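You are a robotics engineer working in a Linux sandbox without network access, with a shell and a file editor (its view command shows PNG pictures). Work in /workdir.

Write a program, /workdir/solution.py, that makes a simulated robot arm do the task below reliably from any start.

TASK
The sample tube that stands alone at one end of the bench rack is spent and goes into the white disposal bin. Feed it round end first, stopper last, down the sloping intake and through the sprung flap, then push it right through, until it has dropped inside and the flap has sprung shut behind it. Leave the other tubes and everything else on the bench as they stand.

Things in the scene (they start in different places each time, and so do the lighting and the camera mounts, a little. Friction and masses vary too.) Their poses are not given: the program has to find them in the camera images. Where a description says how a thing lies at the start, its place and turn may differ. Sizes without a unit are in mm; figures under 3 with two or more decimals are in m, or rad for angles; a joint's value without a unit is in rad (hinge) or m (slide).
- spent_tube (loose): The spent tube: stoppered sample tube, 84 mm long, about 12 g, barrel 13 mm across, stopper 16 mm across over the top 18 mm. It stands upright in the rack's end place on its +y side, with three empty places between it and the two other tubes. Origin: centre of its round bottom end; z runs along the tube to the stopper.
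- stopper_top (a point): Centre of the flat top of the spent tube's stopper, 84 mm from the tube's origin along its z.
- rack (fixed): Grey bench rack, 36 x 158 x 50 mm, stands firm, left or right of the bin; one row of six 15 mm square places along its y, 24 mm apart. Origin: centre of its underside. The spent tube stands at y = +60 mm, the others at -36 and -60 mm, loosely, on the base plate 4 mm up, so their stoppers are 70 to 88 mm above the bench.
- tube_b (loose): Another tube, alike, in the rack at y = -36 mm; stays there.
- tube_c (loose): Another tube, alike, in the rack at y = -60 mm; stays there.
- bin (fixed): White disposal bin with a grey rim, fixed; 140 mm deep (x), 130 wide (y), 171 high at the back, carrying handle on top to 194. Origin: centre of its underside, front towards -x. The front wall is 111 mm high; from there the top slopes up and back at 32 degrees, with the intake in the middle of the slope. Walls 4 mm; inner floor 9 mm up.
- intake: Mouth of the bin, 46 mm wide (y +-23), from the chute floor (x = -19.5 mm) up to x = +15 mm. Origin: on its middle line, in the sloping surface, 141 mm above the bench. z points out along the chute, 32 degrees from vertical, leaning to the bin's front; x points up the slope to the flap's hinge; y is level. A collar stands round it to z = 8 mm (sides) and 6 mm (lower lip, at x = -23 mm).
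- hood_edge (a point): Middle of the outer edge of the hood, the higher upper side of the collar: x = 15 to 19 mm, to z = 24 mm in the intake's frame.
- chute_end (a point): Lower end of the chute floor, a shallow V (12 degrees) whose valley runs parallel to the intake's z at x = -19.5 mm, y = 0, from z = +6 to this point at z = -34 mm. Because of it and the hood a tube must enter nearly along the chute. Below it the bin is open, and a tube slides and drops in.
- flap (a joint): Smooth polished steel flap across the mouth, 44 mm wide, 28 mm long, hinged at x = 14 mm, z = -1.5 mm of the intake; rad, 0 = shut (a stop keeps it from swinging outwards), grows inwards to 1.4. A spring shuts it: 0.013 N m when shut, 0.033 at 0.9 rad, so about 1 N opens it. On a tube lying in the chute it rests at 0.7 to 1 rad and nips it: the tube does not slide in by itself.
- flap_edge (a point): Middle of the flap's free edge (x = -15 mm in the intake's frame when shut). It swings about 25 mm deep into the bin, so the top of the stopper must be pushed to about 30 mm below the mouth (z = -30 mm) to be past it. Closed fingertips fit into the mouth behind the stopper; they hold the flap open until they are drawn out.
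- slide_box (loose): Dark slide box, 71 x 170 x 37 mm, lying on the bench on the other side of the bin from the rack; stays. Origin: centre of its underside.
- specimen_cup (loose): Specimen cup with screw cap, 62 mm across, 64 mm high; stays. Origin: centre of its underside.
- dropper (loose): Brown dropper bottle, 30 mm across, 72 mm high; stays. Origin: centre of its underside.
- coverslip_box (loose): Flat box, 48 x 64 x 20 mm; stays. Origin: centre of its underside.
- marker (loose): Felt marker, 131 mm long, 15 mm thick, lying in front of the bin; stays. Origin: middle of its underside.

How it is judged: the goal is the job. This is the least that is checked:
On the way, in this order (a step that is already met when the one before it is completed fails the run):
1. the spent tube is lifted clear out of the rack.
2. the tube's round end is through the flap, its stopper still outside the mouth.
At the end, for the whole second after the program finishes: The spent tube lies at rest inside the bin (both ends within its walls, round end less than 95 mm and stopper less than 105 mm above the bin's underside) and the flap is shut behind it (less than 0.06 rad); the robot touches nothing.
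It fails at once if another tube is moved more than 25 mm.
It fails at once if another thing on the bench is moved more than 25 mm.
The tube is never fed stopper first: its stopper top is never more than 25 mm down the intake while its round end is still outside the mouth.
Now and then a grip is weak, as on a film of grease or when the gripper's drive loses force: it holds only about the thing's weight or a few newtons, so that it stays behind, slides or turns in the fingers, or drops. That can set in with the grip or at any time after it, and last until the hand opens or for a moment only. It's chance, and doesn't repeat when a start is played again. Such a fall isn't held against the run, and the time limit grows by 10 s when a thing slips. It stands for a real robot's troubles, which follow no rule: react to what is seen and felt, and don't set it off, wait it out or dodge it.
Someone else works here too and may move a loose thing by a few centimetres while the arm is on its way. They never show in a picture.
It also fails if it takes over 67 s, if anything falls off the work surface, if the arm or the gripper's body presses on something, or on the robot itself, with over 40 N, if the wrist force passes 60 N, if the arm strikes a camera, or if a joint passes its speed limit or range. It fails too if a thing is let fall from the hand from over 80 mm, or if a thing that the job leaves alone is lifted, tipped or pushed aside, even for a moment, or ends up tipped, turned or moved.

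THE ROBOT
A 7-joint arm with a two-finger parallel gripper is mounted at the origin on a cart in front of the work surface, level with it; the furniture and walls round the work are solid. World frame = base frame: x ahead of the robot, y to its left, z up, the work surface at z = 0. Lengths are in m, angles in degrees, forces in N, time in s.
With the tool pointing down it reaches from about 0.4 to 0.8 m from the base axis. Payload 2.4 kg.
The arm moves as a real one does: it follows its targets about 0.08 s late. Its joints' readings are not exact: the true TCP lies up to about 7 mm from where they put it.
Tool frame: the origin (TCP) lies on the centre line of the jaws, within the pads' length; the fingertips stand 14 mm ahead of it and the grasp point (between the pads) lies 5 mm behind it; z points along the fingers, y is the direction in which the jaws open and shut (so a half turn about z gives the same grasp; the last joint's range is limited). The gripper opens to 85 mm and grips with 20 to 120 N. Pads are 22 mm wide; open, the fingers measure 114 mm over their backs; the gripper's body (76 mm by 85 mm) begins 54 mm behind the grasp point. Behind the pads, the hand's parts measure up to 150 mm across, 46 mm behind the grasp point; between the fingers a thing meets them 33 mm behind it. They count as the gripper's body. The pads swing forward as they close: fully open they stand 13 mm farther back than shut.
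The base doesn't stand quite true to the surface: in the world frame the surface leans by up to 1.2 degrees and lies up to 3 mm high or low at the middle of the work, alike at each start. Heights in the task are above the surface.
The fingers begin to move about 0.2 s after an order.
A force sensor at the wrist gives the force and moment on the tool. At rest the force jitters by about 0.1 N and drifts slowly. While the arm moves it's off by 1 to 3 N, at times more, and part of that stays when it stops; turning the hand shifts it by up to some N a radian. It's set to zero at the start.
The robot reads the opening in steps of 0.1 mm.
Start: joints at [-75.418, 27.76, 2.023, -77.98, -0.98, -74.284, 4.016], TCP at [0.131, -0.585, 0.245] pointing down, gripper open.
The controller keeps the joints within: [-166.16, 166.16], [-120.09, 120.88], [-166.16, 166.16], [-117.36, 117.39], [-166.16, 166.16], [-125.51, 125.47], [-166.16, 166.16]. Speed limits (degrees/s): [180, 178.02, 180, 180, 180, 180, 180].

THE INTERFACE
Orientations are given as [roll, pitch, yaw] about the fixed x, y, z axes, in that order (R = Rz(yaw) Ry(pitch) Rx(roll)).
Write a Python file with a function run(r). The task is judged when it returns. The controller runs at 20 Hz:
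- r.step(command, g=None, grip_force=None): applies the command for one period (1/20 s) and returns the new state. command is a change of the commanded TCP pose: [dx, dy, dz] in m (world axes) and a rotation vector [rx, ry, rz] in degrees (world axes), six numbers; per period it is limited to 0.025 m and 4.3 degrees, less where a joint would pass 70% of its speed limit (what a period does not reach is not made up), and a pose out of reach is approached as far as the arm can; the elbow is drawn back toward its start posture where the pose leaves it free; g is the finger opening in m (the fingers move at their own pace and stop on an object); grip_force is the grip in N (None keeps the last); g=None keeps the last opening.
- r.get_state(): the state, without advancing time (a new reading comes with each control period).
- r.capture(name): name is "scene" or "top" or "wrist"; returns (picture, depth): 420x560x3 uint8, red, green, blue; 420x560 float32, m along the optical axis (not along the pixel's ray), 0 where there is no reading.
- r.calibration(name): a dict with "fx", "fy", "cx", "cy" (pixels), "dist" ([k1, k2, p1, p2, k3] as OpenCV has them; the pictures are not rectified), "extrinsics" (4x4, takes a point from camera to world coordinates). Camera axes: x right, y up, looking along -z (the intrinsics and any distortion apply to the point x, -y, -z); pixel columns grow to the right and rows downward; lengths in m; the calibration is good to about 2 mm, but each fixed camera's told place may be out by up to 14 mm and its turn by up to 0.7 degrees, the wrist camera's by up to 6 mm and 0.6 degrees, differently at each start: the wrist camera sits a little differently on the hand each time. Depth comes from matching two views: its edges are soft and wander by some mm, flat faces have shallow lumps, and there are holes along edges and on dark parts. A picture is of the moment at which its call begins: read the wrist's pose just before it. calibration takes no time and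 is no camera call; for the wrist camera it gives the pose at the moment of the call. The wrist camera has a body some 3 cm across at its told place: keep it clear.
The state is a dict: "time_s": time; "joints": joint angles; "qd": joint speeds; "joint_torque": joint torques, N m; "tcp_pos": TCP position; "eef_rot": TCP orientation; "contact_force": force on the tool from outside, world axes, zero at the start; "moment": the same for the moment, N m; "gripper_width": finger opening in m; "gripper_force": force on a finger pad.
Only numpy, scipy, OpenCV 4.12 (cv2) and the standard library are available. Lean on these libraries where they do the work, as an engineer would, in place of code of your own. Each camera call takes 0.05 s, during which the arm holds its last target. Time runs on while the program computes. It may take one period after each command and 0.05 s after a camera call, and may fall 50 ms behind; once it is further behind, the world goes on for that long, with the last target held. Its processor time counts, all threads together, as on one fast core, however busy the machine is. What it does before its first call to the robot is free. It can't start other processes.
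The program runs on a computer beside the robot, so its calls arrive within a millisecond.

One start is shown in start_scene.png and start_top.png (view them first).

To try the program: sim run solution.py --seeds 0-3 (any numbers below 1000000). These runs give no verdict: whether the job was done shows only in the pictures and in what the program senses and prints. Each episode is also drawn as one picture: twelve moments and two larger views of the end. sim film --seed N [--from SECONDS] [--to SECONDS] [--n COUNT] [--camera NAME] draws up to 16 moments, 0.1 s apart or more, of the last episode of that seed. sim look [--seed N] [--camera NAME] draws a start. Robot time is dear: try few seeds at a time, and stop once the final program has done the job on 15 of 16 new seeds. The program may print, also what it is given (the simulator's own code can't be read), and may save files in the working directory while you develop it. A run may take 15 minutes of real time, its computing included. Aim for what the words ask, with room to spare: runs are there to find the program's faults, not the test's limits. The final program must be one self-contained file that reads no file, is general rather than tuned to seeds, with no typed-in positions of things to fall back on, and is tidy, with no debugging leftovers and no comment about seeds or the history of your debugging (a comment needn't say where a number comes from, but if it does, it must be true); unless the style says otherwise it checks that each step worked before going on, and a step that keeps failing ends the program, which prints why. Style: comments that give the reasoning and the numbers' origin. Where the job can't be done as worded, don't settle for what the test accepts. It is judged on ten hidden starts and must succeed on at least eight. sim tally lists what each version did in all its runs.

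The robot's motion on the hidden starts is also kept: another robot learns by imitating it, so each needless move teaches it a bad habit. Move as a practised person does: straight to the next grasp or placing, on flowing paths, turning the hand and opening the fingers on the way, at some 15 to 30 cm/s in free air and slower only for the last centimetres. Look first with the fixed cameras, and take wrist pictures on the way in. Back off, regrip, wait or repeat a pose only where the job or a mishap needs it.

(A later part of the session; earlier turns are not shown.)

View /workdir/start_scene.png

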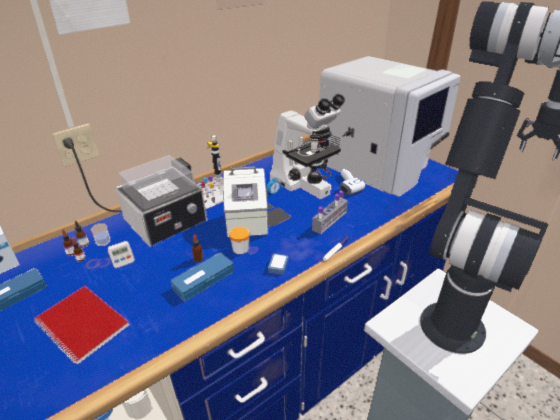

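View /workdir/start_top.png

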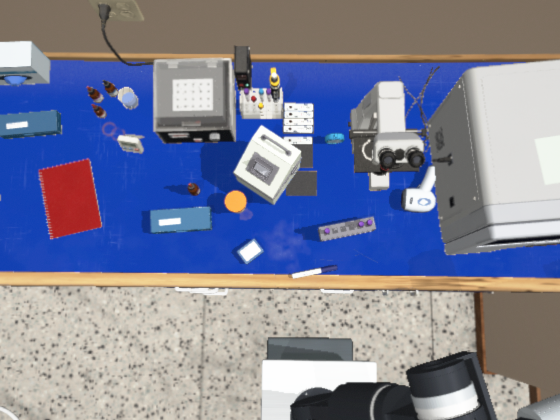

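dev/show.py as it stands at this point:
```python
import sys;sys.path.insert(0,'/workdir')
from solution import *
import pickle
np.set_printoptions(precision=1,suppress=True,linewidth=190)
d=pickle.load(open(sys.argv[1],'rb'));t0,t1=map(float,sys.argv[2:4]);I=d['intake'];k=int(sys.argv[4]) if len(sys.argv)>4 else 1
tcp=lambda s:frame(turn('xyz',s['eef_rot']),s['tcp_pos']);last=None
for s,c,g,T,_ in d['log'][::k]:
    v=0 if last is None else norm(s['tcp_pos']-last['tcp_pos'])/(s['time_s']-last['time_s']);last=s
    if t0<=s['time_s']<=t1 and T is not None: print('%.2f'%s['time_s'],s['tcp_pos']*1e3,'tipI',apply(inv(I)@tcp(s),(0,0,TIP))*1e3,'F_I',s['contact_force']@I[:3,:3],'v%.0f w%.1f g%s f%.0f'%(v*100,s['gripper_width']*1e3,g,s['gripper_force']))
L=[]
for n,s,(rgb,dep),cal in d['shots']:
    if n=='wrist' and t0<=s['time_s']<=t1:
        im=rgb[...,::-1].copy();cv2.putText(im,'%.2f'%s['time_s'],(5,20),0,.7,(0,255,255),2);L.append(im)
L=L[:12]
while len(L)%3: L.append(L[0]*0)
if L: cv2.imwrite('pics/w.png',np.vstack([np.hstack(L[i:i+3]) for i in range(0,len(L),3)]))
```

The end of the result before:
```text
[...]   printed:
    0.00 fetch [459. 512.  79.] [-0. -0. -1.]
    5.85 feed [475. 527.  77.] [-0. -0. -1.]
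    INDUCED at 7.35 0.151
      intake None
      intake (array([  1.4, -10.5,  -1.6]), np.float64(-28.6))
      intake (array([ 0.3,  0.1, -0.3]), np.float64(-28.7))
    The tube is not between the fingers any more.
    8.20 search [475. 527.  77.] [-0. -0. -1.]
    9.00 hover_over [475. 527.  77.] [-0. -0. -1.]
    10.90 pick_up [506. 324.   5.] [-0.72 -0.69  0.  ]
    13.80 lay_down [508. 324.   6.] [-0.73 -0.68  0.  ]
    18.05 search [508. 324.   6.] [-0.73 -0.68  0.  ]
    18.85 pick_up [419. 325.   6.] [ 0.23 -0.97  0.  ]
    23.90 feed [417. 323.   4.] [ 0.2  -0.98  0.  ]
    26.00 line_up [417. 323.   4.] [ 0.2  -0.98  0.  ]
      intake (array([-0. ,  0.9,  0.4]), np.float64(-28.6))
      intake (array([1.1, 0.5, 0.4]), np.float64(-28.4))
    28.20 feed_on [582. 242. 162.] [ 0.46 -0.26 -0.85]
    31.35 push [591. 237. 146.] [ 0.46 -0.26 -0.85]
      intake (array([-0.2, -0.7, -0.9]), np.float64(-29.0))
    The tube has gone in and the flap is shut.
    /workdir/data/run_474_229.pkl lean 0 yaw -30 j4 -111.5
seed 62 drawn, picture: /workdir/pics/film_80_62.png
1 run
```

```bash
cd /workdir && python3 dev/show.py data/run_474_229.pkl 10 32 8 | cut -c1-130 | sed -n 14,36p
```

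View /workdir/pics/w.png

```text
15.70 [424.7 299.7 178.2] tipI [-147.8  -25.5  119.5] F_I [-0.1  0.7  0.1] v8 w11.1 g0.0 f34
16.10 [424.6 301.1  91.9] tipI [-194.   -23.9   46.6] F_I [ 1.   0.8 -0.9] v22 w11.1 g0.0 f34
16.50 [424.1 300.1  30.3] tipI [-226.5  -24.8   -5.9] F_I [ 0.9  0.8 -0.9] v15 w11.1 g0.0 f34
16.90 [422.9 299.3  19.2] tipI [-232.9  -26.   -14.9] F_I [ 1.   0.6 -0.6] v3 w11.1 g0.0 f34
17.30 [423.8 300.1  18.8] tipI [-232.8  -24.9  -15.5] F_I [ 1.1  1.2 -0.8] v0 w28.8 g0.029 f0
17.70 [423.5 299.8  73.2] tipI [-204.2  -25.6   30.8] F_I [ 1.5  1.1 -1. ] v14 w29.0 g0.029 f0
18.10 [423.9 300.1 118.6] tipI [-180.1  -25.3   69.3] F_I [ 1.1  0.7 -0.8] v11 w29.0 g0.036000000000000004 f0
18.50 [423.6 299.9 118.1] tipI [-180.5  -25.7   69. ] F_I [ 0.9  0.8 -0.9] v0 w36.0 g0.036000000000000004 f0
19.00 [423.5 300.4 118.1] tipI [-180.8  -25.2   69.1] F_I [ 1.3  0.4 -0.7] v0 w36.0 g0.029 f0
19.40 [420.5 317.5 114.4] tipI [-192.3  -10.9   72.1] F_I [ 1.2 -0.1 -0.8] v4 w29.0 g0.029 f0
19.80 [418.3 326.3 112.4] tipI [-198.3   -2.9   73.6] F_I [ 1.8 -0.4 -0.5] v2 w29.0 g0.029 f0
20.20 [416.4 334.4 111.4] tipI [-202.4    4.1   75.3] F_I [ 1.  -0.2 -0.7] v2 w29.0 g0.029 f0
20.60 [415.  340.  109.7] tipI [-205.3    8.6   75.5] F_I [ 1.7 -0.2 -1.2] v2 w29.0 g0.029 f0
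21.00 [413.4 343.4 107.3] tipI [-207.9   10.5   74.5] F_I [ 1.  -0.5 -0.5] v1 w29.0 g0.029 f0
21.40 [412.5 349.  105.3] tipI [-210.3   13.9   74.2] F_I [ 0.3 -0.3 -0.6] v1 w29.0 g0.029 f0
21.80 [410.4 356.4 101.4] tipI [-215.6   17.1   73.5] F_I [ 0.3 -0.1 -0.8] v2 w29.0 g0.029 f0
22.20 [409.5 363.8  98.5] tipI [-220.1   20.2   73.6] F_I [-0.3 -0.9 -0. ] v2 w29.0 g0.029 f0
22.60 [408.1 373.   86.8] tipI [-231.6   24.5   67.9] F_I [-0.8  0.1  0.5] v4 w29.0 g0.029 f0
23.05 [414.6 340.3  36.1] tipI [-240.3   -1.    13.6] F_I [-0.3 -0.1 -0.1] v13 w29.0 g0.029 f0
23.45 [417.7 325.7  18.2] tipI [-241.5  -12.3   -6.8] F_I [ 0.1  0.1 -0.2] v6 w29.0 g0.029 f0
23.85 [417.9 324.   16.3] tipI [-241.6  -13.6   -9. ] F_I [0.3 0.  0.9] v1 w14.0 g0.0 f34
24.25 [418.  323.8  36.1] tipI [-231.   -13.8    7.8] F_I [-0.4 -0.2 -0.7] v5 w14.0 g0.0 f34
24.65 [419.  323.8 118.6] tipI [-186.8  -13.6   77.2] F_I [ 0.9  0.3 -0.4] v21 w14.0 g0.0 f34
```

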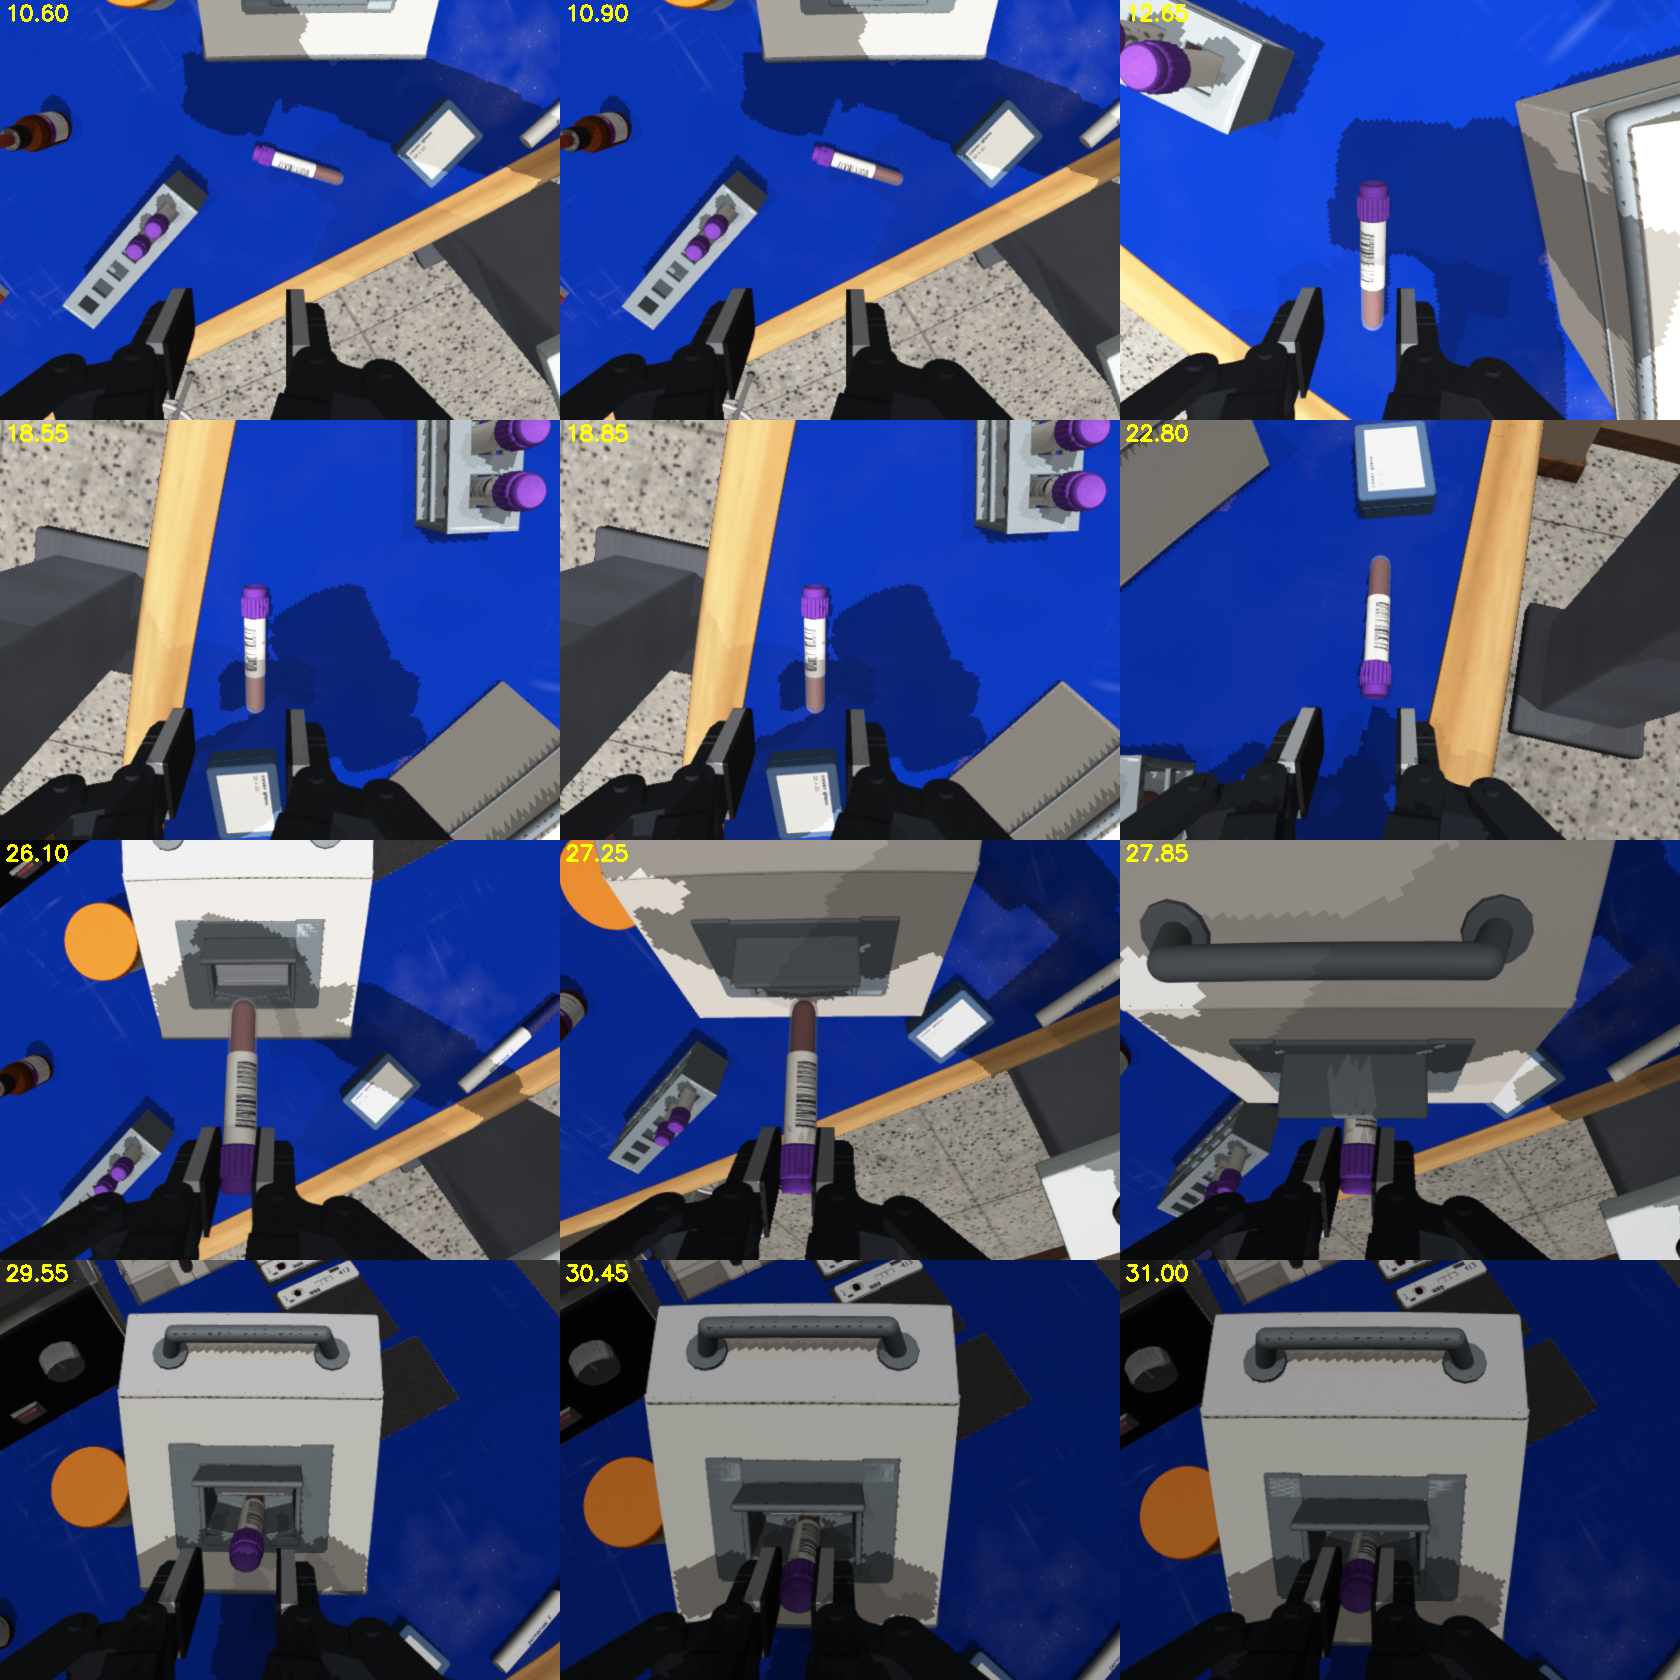

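```bash
cd /workdir && python3 -m pyflakes solution.py 2>/dev/null; awk 'length>100' solution.py; md5sum solution.py; sim run solution.py --seeds 100-107
```

```text
386a401bf63524d4b40d9d24b5e4c657  solution.py
seed 100: ran (13.9 s)
  peaks (forces smoothed over 0.04 s; joint_speed as a share of its limit): {'wrist_N': 2.78, 'joint_speed': 0.37}
  printed:
    The tube has gone in and the flap is shut.
seed 101: ran (12.25 s)
  peaks (forces smoothed over 0.04 s; joint_speed as a share of its limit): {'wrist_N': 15.18, 'joint_speed': 0.55}
  printed:
    The tube has gone in and the flap is shut.
seed 102: ran (12.6 s)
  peaks (forces smoothed over 0.04 s; joint_speed as a share of its limit): {'wrist_N': 2.73, 'joint_speed': 0.35}
  printed:
    The tube has gone in and the flap is shut.
seed 103: ran (14.15 s)
  peaks (forces smoothed over 0.04 s; joint_speed as a share of its limit): {'wrist_N': 2.6, 'joint_speed': 0.47}
  printed:
    The tube has gone in and the flap is shut.
seed 104: ran (13.95 s)
  peaks (forces smoothed over 0.04 s; joint_speed as a share of its limit): {'wrist_N': 2.8, 'joint_speed': 0.37}
  printed:
    The tube has gone in and the flap is shut.
seed 105: ran (12.45 s)
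  peaks (forces smoothed over 0.04 s; joint_speed as a share of its limit): {'wrist_N': 2.69, 'joint_speed': 0.54}
  printed:
    The tube has gone in and the flap is shut.
seed 106: ran (13.95 s)
  peaks (forces smoothed over 0.04 s; joint_speed as a share of its limit): {'wrist_N': 2.6, 'joint_speed': 0.41}
  printed:
    The tube has gone in and the flap is shut.
seed 107: ran (11.8 s)
  peaks (forces smoothed over 0.04 s; joint_speed as a share of its limit): {'wrist_N': 2.79, 'joint_speed': 0.44}
  printed:
    The tube has gone in and the flap is shut.
seed 100 drawn, picture: /workdir/pics/film_88_100.png
seed 101 drawn, picture: /workdir/pics/film_88_101.png
seed 102 drawn, picture: /workdir/pics/film_88_102.png
seed 103 drawn, picture: /workdir/pics/film_88_103.png
seed 104 drawn, picture: /workdir/pics/film_88_104.png
seed 105 drawn, picture: /workdir/pics/film_88_105.png
seed 106 drawn, picture: /workdir/pics/film_88_106.png
seed 107 drawn, picture: /workdir/pics/film_88_107.png
8 run
```

```bash
cd /workdir && sim run dev/rec.py --seeds 101
```

View /workdir/pics/film_88_101.png

```text
seed 101: ran (12.25 s)
  peaks (forces smoothed over 0.04 s; joint_speed as a share of its limit): {'wrist_N': 2.83, 'joint_speed': 0.55}
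  printed:
    0.00 fetch [434. -49.  79.] [-0. -0. -1.]
    3.80 feed [433. -42.  82.] [-0. -0. -1.]
      intake (array([-3.1, -1.3,  3.7]), np.float64(-19.3))
      intake (array([ 0.5, -0.4, -0.1]), np.float64(-19.2))
      intake (array([ 0.6,  0. , -0.6]), np.float64(-19.3))
      6.70 held True [-5.1 -0.  10.5] -4.0
    7.05 push [555. 195. 147.] [ 0.43 -0.17 -0.89]
      intake (array([ 0.4,  0.1, -0.6]), np.float64(-19.4))
    The tube has gone in and the flap is shut.
    /workdir/data/run_433_190.pkl lean 0 yaw -22 j4 -116.2
seed 101 drawn, picture: /workdir/pics/film_89_101.png
1 run
```

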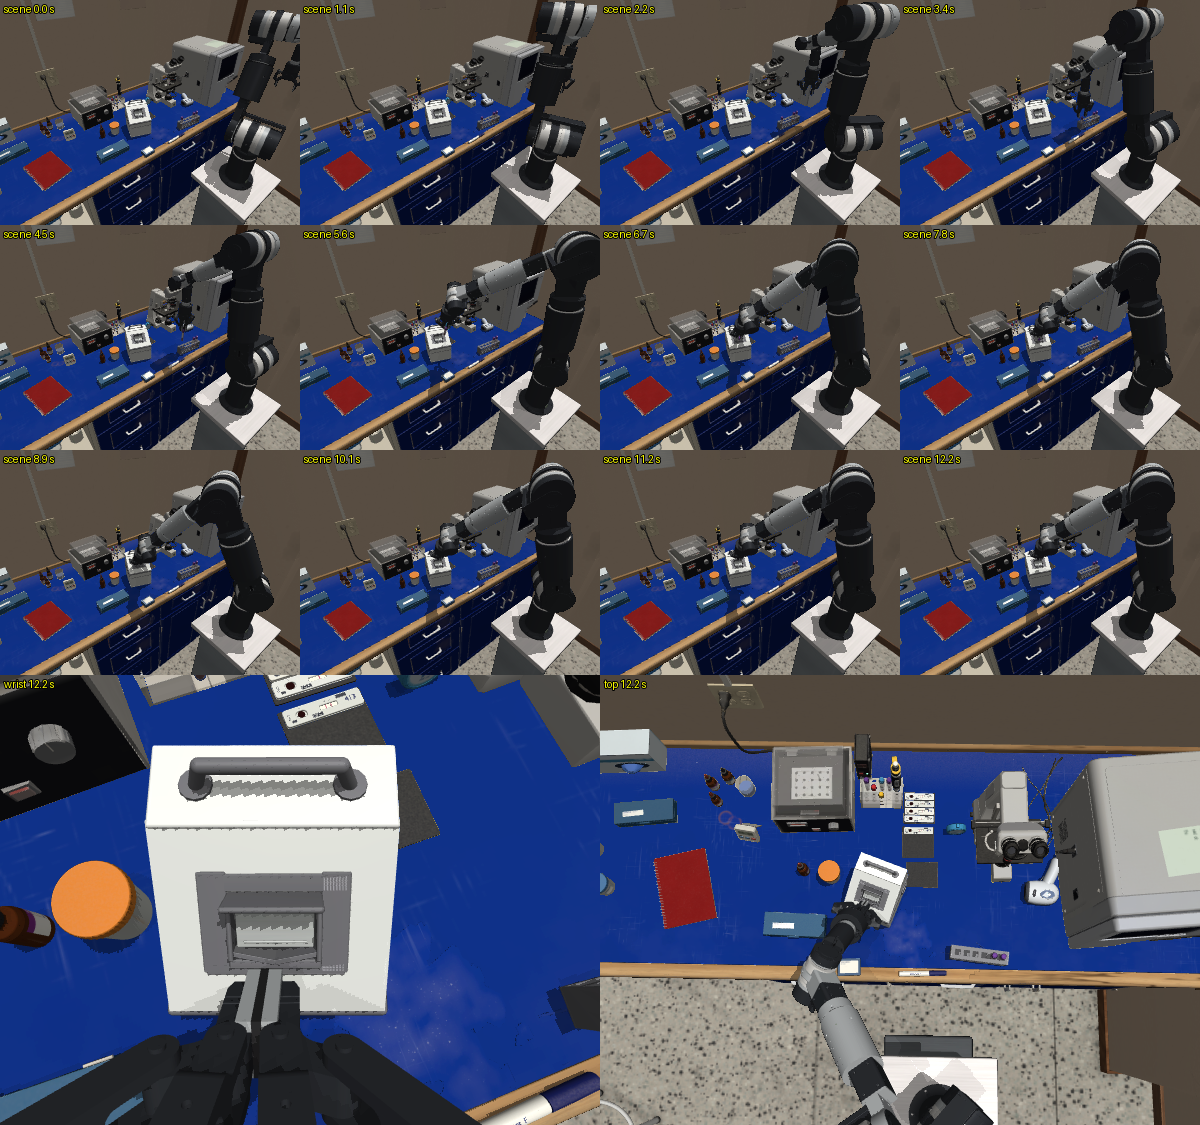

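```bash
cd /workdir && python3 dev/show.py data/run_433_190.pkl 5.3 9.8 1 | cut -c1-130; python3 - <<'E'
import pickle,numpy as np
d=pickle.load(open('/workdir/data/run_433_190.pkl','rb'))
np.set_printoptions(precision=1,suppress=True,linewidth=190)
for s,c,g,T,I in d['log'][::3]:
    if 1<s['time_s']<10.5: print('%.2f'%s['time_s'],s['joints'])
E
```

View /workdir/pics/w.png

```text
5.30 [475.6 131.3 259.8] tipI [  1.1 -88.  120.8] F_I [-0.3  0.2 -0.1] v22 w13.8 g0.0 f34
5.35 [477.9 141.6 261.1] tipI [  1.4 -77.6 122.5] F_I [-0.1 -1.7 -0.4] v21 w13.8 g0.0 f34
5.45 [480.7 161.  261.6] tipI [ -0.5 -58.4 124.9] F_I [-1.7 -2.3 -1.1] v20 w13.8 g0.0 f34
5.50 [484.4 168.7 263.3] tipI [  1.7 -50.  125.9] F_I [ 0.2 -2.1 -1.7] v17 w13.8 g0.0 f34
5.55 [488.  179.  264.2] tipI [  2.8 -39.1 126.7] F_I [ 0.2 -1.3 -1.2] v22 w13.8 g0.0 f34
5.60 [489.7 189.2 263.4] tipI [  1.2 -28.8 127.1] F_I [-0.9 -0.1 -0.4] v21 w13.8 g0.0 f34
5.65 [491.2 198.3 262. ] tipI [ -0.6 -19.8 126.8] F_I [-0.5 -0.3 -0.5] v19 w13.8 g0.0 f34
5.70 [493.1 206.3 260.3] tipI [ -1.9 -11.5 125.9] F_I [-1.   0.   0.7] v17 w13.8 g0.0 f34
5.80 [497.4 215.3 253.5] tipI [ -4.5  -1.5 119.6] F_I [-1.1 -0.4  0.3] v12 w13.8 g0.0 f34
5.85 [500.9 216.5 250. ] tipI [ -3.8   0.9 115.2] F_I [-0.5  0.1  0.2] v10 w13.8 g0.0 f34
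5.90 [505.5 216.  244.9] tipI [ -2.5   2.  108.5] F_I [ 0.3 -0.4  0.3] v14 w13.8 g0.0 f34
5.95 [509.6 213.6 238.3] tipI [ -2.    1.2 100.4] F_I [-0.7 -1.7  0.7] v16 w13.8 g0.0 f34
6.00 [513.2 210.8 231.2] tipI [-2.1 -0.2 92.1] F_I [-0.5 -1.3 -0.6] v17 w13.8 g0.0 f34
6.05 [516.2 208.7 224.7] tipI [-2.5 -1.2 84.6] F_I [-0.5 -0.8 -0.3] v15 w13.8 g0.0 f34
6.10 [518.8 207.4 219.3] tipI [-2.9 -1.5 78.6] F_I [-0.9 -1.  -0.2] v12 w13.8 g0.0 f34
6.15 [521.3 206.9 214.9] tipI [-3.1 -1.  73.4] F_I [-0.  -1.   0.9] v10 w13.8 g0.0 f34
6.25 [525.7 205.5 206.8] tipI [-3.4 -0.8 64.2] F_I [-1.  -0.9  1.5] v9 w13.8 g0.0 f34
6.30 [528.  205.6 203.6] tipI [-3.3  0.2 60.3] F_I [-0.5  0.4  1.9] v8 w13.8 g0.0 f34
6.35 [530.6 205.1 199.2] tipI [-3.4  0.6 55.2] F_I [-0.7 -0.3  1.5] v10 w13.8 g0.0 f34
6.40 [532.8 203.6 194.2] tipI [-3.9 -0.1 49.6] F_I [-1.  -0.9  0.6] v11 w13.8 g0.0 f34
6.45 [535.  202.  189.2] tipI [-4.3 -0.8 44. ] F_I [-0.5 -1.2 -0.6] v11 w13.8 g0.0 f34
6.50 [537.5 200.7 184.7] tipI [-4.3 -1.1 38.6] F_I [-1.2 -1.  -0.1] v11 w13.8 g0.0 f34
6.55 [540.3 199.8 180.5] tipI [-4.  -1.  33.5] F_I [-1.2 -0.8  0. ] v10 w13.8 g0.0 f34
6.60 [543.1 199.  176.4] tipI [-3.7 -0.7 28.6] F_I [-1.7 -1.3  0. ] v10 w13.8 g0.0 f34
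6.65 [545.7 198.2 172.4] tipI [-3.5 -0.5 23.7] F_I [-1.3 -1.1  0.3] v10 w13.8 g0.0 f34
6.70 [548.3 197.4 168.2] tipI [-3.4 -0.4 18.8] F_I [-1.4 -0.4  0.5] v10 w13.8 g0.0 f34
6.80 [551.8 195.3 161.4] tipI [-3.7 -1.1 10.8] F_I [-1.5 -1.1 -0.4] v8 w13.8 g0.0 f34
6.85 [552.6 195.3 159.8] tipI [-3.8 -0.9  9.1] F_I [-1.6 -1.   0.2] v3 w13.8 g0.023 f34
6.90 [553.5 195.4 159. ] tipI [-3.6 -0.5  8. ] F_I [-1.8 -1.1 -0.4] v2 w13.8 g0.023 f34
6.95 [554.2 195.4 159. ] tipI [-3.  -0.3  7.6] F_I [-1.9 -1.1 -0.7] v1 w13.8 g0.023 f34
7.00 [554.4 195.4 159.1] tipI [-2.7 -0.1  7.6] F_I [-2.2 -0.9 -0.7] v1 w13.8 g0.023 f34
7.05 [554.6 195.6 159.5] tipI [-2.4  0.1  7.9] F_I [-0.3 -0.7 -0.3] v1 w19.8 g0.023 f0
7.10 [554.8 195.7 160. ] tipI [-2.   0.3  8.2] F_I [-0.1 -0.8 -0.3] v1 w22.9 g0.023 f0
7.15 [554.5 195.8 160.3] tipI [-2.1  0.3  8.7] F_I [-0.  -1.1 -0.3] v1 w23.0 g0.023 f0
7.20 [553.6 196.3 160.8] tipI [-2.8  0.4  9.6] F_I [-0.2 -0.7 -0.7] v2 w23.0 g0.023 f0
7.25 [551.6 196.7 162.5] tipI [-3.6  0.  12.1] F_I [-0.1 -0.9 -0.8] v5 w23.0 g0.023 f0
7.30 [549.1 197.5 165.9] tipI [-4.  -0.  16.4] F_I [-0.7 -0.9 -0.4] v9 w23.0 g0.023 f0
7.40 [545.6 200.2 173.6] tipI [-3.5  1.4 25.2] F_I [-0.4 -0.9  0.6] v9 w23.0 g0.0 f0
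7.45 [544.7 200.7 175. ] tipI [-3.6  1.5 26.9] F_I [-0.5 -0.7  0.1] v4 w23.0 g0.0 f0
7.50 [544.1 200.6 175.2] tipI [-3.9  1.1 27.4] F_I [-0.7 -0.5 -0.6] v1 w23.0 g0.0 f0
7.55 [543.9 199.7 175.3] tipI [-3.8  0.3 27.3] F_I [-0.5 -0.9 -0.1] v2 w23.0 g0.0 f0
7.60 [543.9 198.8 175. ] tipI [-3.7 -0.6 27. ] F_I [-0.3 -0.9 -0.1] v2 w17.1 g0.0 f0
7.65 [544.  198.5 174.6] tipI [-3.8 -0.9 26.5] F_I [-0.4 -1.1 -0.5] v1 w9.7 g0.0 f0
7.70 [544.1 198.5 174.3] tipI [-3.9 -0.9 26.2] F_I [-0.4 -0.8 -0.1] v1 w2.2 g0.0 f0
7.75 [544.4 198.7 173.7] tipI [-3.9 -0.6 25.6] F_I [-0.4 -0.8  0.1] v1 w0.1 g0.0 f0
7.80 [545.4 198.8 172.5] tipI [-3.9 -0.1 24.1] F_I [-0.1 -0.8  0.6] v3 w0.0 g0.0 f0
7.85 [546.8 198.5 169.9] tipI [-4.1  0.2 21.1] F_I [-0.5 -0.5  0.3] v6 w0.0 g0.0 f0
7.90 [548.7 197.8 166.2] tipI [-4.2  0.1 16.8] F_I [-0.1 -0.9  0.6] v9 w0.0 g0.0 f0
7.95 [551.  196.7 162. ] tipI [-4.3 -0.1 12. ] F_I [-0.8 -0.9  1. ] v10 w0.0 g0.0 f0
8.00 [553.3 195.5 157.7] tipI [-4.4 -0.4  7. ] F_I [-0.1 -0.1  0.8] v10 w0.0 g0.0 f0
8.05 [555.5 194.5 153.5] tipI [-4.6 -0.6  2.2] F_I [-0.5 -0.3  0.4] v10 w0.0 g0.0 f0
8.10 [557.7 193.6 149.5] tipI [-4.6 -0.6 -2.5] F_I [-0.6 -0.5  0.4] v9 w0.0 g0.0 f0
8.15 [559.9 192.8 145.7] tipI [-4.6 -0.6 -7. ] F_I [-0.8 -0.6  1.1] v9 w0.0 g0.0 f1
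8.20 [562.1 192.  142. ] tipI [ -4.6  -0.5 -11.4] F_I [-0.2 -0.7  0.5] v9 w0.0 g0.0 f0
8.25 [564.2 191.2 138.2] tipI [ -4.7  -0.5 -15.7] F_I [-2.2 -0.6  2.6] v9 w-0.0 g0.0 f2
8.30 [565.8 190.5 134.8] tipI [ -5.   -0.6 -19.6] F_I [-2.1 -0.7  1.4] v8 w-0.0 g0.0 f1
8.35 [567.  189.9 132.3] tipI [ -5.2  -0.8 -22.4] F_I [-1.8 -0.5  0.8] v6 w-0.0 g0.0 f1
8.40 [568.  189.5 130.9] tipI [ -5.   -0.8 -24.1] F_I [-2.  -0.6  1. ] v3 w-0.0 g0.0 f1
8.45 [569.  189.4 130.3] tipI [ -4.5  -0.6 -25.2] F_I [-1.8 -1.   1.1] v2 w0.0 g0.0 f1
8.50 [569.9 189.4 129.6] tipI [ -4.1  -0.3 -26.2] F_I [-1.9 -1.   1.4] v2 w0.0 g0.0 f1
8.55 [570.7 189.3 128.8] tipI [ -3.9   0.  -27.3] F_I [-1.8 -1.   1.2] v2 w0.0 g0.0 f1
8.60 [571.4 189.2 127.8] tipI [ -3.8   0.1 -28.5] F_I [-1.8 -0.6  1.1] v2 w0.0 g0.0 f1
8.65 [571.7 188.9 127.1] tipI [ -3.9  -0.  -29.4] F_I [-2.  -0.7  0.7] v2 w-0.0 g0.0 f1
8.70 [571.8 188.9 126.8] tipI [ -4.   -0.1 -29.6] F_I [-2.  -0.8  0.8] v1 w-0.0 g0.0 f1
8.75 [571.7 188.9 126.8] tipI [ -4.   -0.1 -29.6] F_I [-2.1 -0.6 -0.5] v0 w-0.0 g0.0 f1
8.80 [571.3 189.  127.1] tipI [ -4.2  -0.1 -29.2] F_I [-2.  -0.9 -0.5] v1 w0.0 g0.0 f1
8.85 [570.4 189.3 127.6] tipI [ -4.7  -0.1 -28.2] F_I [-2.4 -0.5 -1.4] v2 w0.0 g0.0 f1
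8.90 [568.9 189.6 129.8] tipI [ -4.9  -0.4 -25.5] F_I [-3.2 -0.9 -1.6] v5 w0.0 g0.0 f1
8.95 [566.9 190.6 133.9] tipI [ -4.7  -0.2 -20.8] F_I [-2.9 -1.4 -1.3] v9 w0.0 g0.0 f1
9.00 [564.5 192.  139.5] tipI [ -4.    0.3 -14.7] F_I [-2.8 -1.   0.1] v12 w0.0 g0.0 f1
9.05 [561.8 193.3 145.6] tipI [-3.3  0.6 -7.9] F_I [-0.9 -0.7  0.3] v14 w0.0 g0.0 f0
9.10 [559.1 194.5 151.7] tipI [-2.6  0.8 -1.2] F_I [-0.1 -0.5 -0.2] v14 w0.0 g0.0 f0
9.15 [556.1 195.6 157.3] tipI [-2.3  0.7  5.3] F_I [-0.1 -0.2 -0.7] v13 w0.0 g0.0 f0
9.20 [552.6 196.3 162.9] tipI [-2.3  0.1 11.9] F_I [ 0.1 -1.2 -0.8] v13 w0.0 g0.0 f0
9.25 [548.6 196.9 169.3] tipI [-2.3 -0.8 19.4] F_I [ 0.  -1.1 -1.2] v15 w0.0 g0.0 f0
9.30 [544.2 197.9 176.9] tipI [-2.2 -1.4 28.2] F_I [-0.4 -1.2 -0.7] v18 w0.0 g0.0 f0
9.35 [539.9 199.6 184.6] tipI [-2.1 -1.3 37.2] F_I [-0.6 -0.4 -0.6] v18 w0.0 g0.0 f0
9.40 [535.9 201.2 191.3] tipI [-2.1 -1.2 45.2] F_I [-0.6 -1.1  0. ] v16 w0.0 g0.0 f0
9.45 [532.6 202.5 196.5] tipI [-2.4 -1.1 51.5] F_I [-0.5 -1.2  0.5] v13 w0.0 g0.0 f0
9.50 [530.1 203.6 200.1] tipI [-2.9 -1.  56. ] F_I [-0.2 -0.8  0.3] v9 w0.0 g0.0 f0
9.55 [528.5 204.8 202.3] tipI [-3.4 -0.4 58.9] F_I [-0.2 -0.9  0.4] v6 w0.0 g0.0 f0
9.60 [527.6 206.1 203. ] tipI [-4.1  0.6 60.2] F_I [-0.2 -0.8  0.2] v3 w0.0 g0.0 f0
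9.65 [527.2 206.9 203.1] tipI [-4.6  1.2 60.5] F_I [-0.3 -0.7  0.1] v2 w0.0 g0.0 f0
9.75 [527.4 206.2 202.7] tipI [-4.4  0.6 60. ] F_I [-0.1 -0.8 -0.3] v1 w0.0 g0.0 f0
9.80 [527.5 205.7 202.5] tipI [-4.4  0.1 59.7] F_I [ 0.1 -1.   0. ] v1 w0.0 g0.0 f0
1.10 [-61.8  12.3   2.5 -99.5  -0.5 -68.3   6.7]
1.25 [ -58.4    9.4    3.5 -103.    -0.5  -67.7    6.2]
1.40 [ -54.9    6.9    4.8 -105.9   -0.5  -67.4    5.8]
1.55 [ -51.1    5.     6.3 -108.1   -0.5  -67.2    5.4]
1.70 [ -47.3    3.8    8.  -109.4   -0.5  -67.1    5.4]
1.85 [ -43.4    3.5    9.8 -109.8   -0.5  -67.     5.7]
2.00 [ -39.4    3.5   11.5 -110.2   -0.7  -66.6    6.5]
2.15 [ -35.3    3.6   13.1 -110.7   -0.8  -66.     7.8]
2.30 [ -31.2    4.1   14.6 -111.1   -1.   -65.2   10. ]
2.50 [ -25.8    5.3   16.5 -111.5   -1.5  -63.7   14.2]
2.65 [ -21.4    6.8   17.7 -112.1   -2.2  -61.7   19.3]
2.85 [ -17.    10.    17.8 -113.6   -3.4  -57.    24. ]
3.05 [ -13.8   14.2   14.5 -115.6   -4.2  -51.3   24.7]
3.20 [ -11.5   16.2   11.9 -116.    -4.2  -48.6   24.5]
3.35 [  -9.4   17.9    9.4 -116.1   -3.8  -46.5   24. ]
3.50 [  -8.    19.1    7.7 -116.2   -3.3  -45.5   23.5]
3.65 [  -7.3   19.2    7.  -116.1   -3.   -45.4   23.2]
3.80 [  -6.8   19.3    6.3 -115.8   -2.7  -45.4   22.9]
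3.95 [  -6.2   19.3    5.6 -115.5   -2.4  -45.7   22.6]
4.10 [  -5.8   18.1    5.  -114.7   -1.9  -47.9   22.1]
4.25 [  -5.3   16.     4.5 -113.3   -1.4  -51.1   21.7]
4.45 [  -4.9   12.8    3.9 -110.6   -0.9  -56.8   21.3]
4.60 [  -3.7   10.6    3.9 -108.1   -0.7  -61.6   22.5]
4.75 [  -0.9    9.5    4.9 -105.6   -0.7  -65.1   26.4]
4.90 [   2.6    9.4    6.4 -103.4   -0.8  -67.3   31.2]
5.05 [   6.7    9.3    7.6 -102.5   -2.4  -66.8   37.4]
5.20 [  13.     7.3    8.6 -105.2   -8.2  -61.3   47.2]
5.35 [  19.5    5.6    9.4 -108.8  -17.1  -55.7   59.4]
5.55 [  26.5    6.    10.1 -111.9  -29.8  -51.6   74.9]
5.70 [  30.5    7.7   10.1 -112.6  -36.4  -50.3   81.9]
5.90 [  32.    10.4    8.9 -112.6  -40.   -48.    85.1]
6.05 [  32.4   12.9    7.  -112.9  -41.7  -45.5   86.3]
6.25 [  33.    15.3    5.1 -112.9  -43.1  -43.1   87.4]
6.40 [  33.4   16.9    3.7 -112.9  -44.1  -41.1   88. ]
6.55 [  33.6   18.8    2.2 -112.7  -44.7  -39.2   88.4]
6.70 [  34.    20.7    0.8 -112.4  -45.5  -37.3   88.9]
6.90 [  34.5   22.1   -0.5 -112.1  -46.   -36.    89.2]
7.05 [  35.2   22.3   -1.4 -111.9  -45.6  -35.7   88.9]
7.20 [  36.    22.3   -2.2 -111.7  -44.9  -35.7   88.4]
7.40 [  37.3   20.7   -2.6 -111.7  -43.4  -37.2   87.5]
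7.55 [  37.9   20.5   -3.2 -111.7  -43.   -37.3   87.1]
7.70 [  38.5   20.8   -4.  -111.5  -42.6  -37.1   86.9]
7.85 [  39.    21.5   -4.9 -111.3  -42.5  -36.3   86.9]
8.00 [  39.1   23.3   -6.1 -111.1  -43.   -34.5   87.3]
8.15 [  39.3   25.1   -7.3 -110.9  -43.6  -32.6   87.8]
8.30 [  39.6   26.8   -8.5 -110.6  -44.   -30.9   88.2]
8.45 [  40.    27.6   -9.4 -110.3  -44.   -30.    88.2]
8.60 [  40.4   28.2  -10.1 -110.   -43.6  -29.4   88. ]
8.75 [  40.8   28.5  -10.8 -109.9  -43.1  -29.2   87.6]
8.90 [  41.5   28.2  -11.2 -109.8  -42.2  -29.6   86.9]
9.05 [  42.5   26.2  -11.2 -109.9  -40.9  -31.5   85.9]
9.20 [  43.6   24.   -11.2 -110.   -39.6  -33.7   84.8]
9.35 [  45.    21.2  -11.1 -110.1  -38.1  -36.8   83.6]
9.50 [  46.2   19.1  -11.  -110.1  -37.2  -39.    82.9]
9.65 [  46.7   18.8  -11.  -109.9  -36.8  -39.6   82.7]
9.85 [  47.    19.   -11.5 -109.9  -36.6  -39.6   82.5]
10.00 [  47.3   19.1  -11.8 -109.8  -36.4  -39.6   82.4]
10.15 [  47.6   19.2  -12.2 -109.7  -36.2  -39.5   82.2]
10.30 [  47.8   19.3  -12.5 -109.6  -36.   -39.4   82.1]
10.45 [  48.1   19.4  -12.8 -109.6  -35.9  -39.3   82. ]
```

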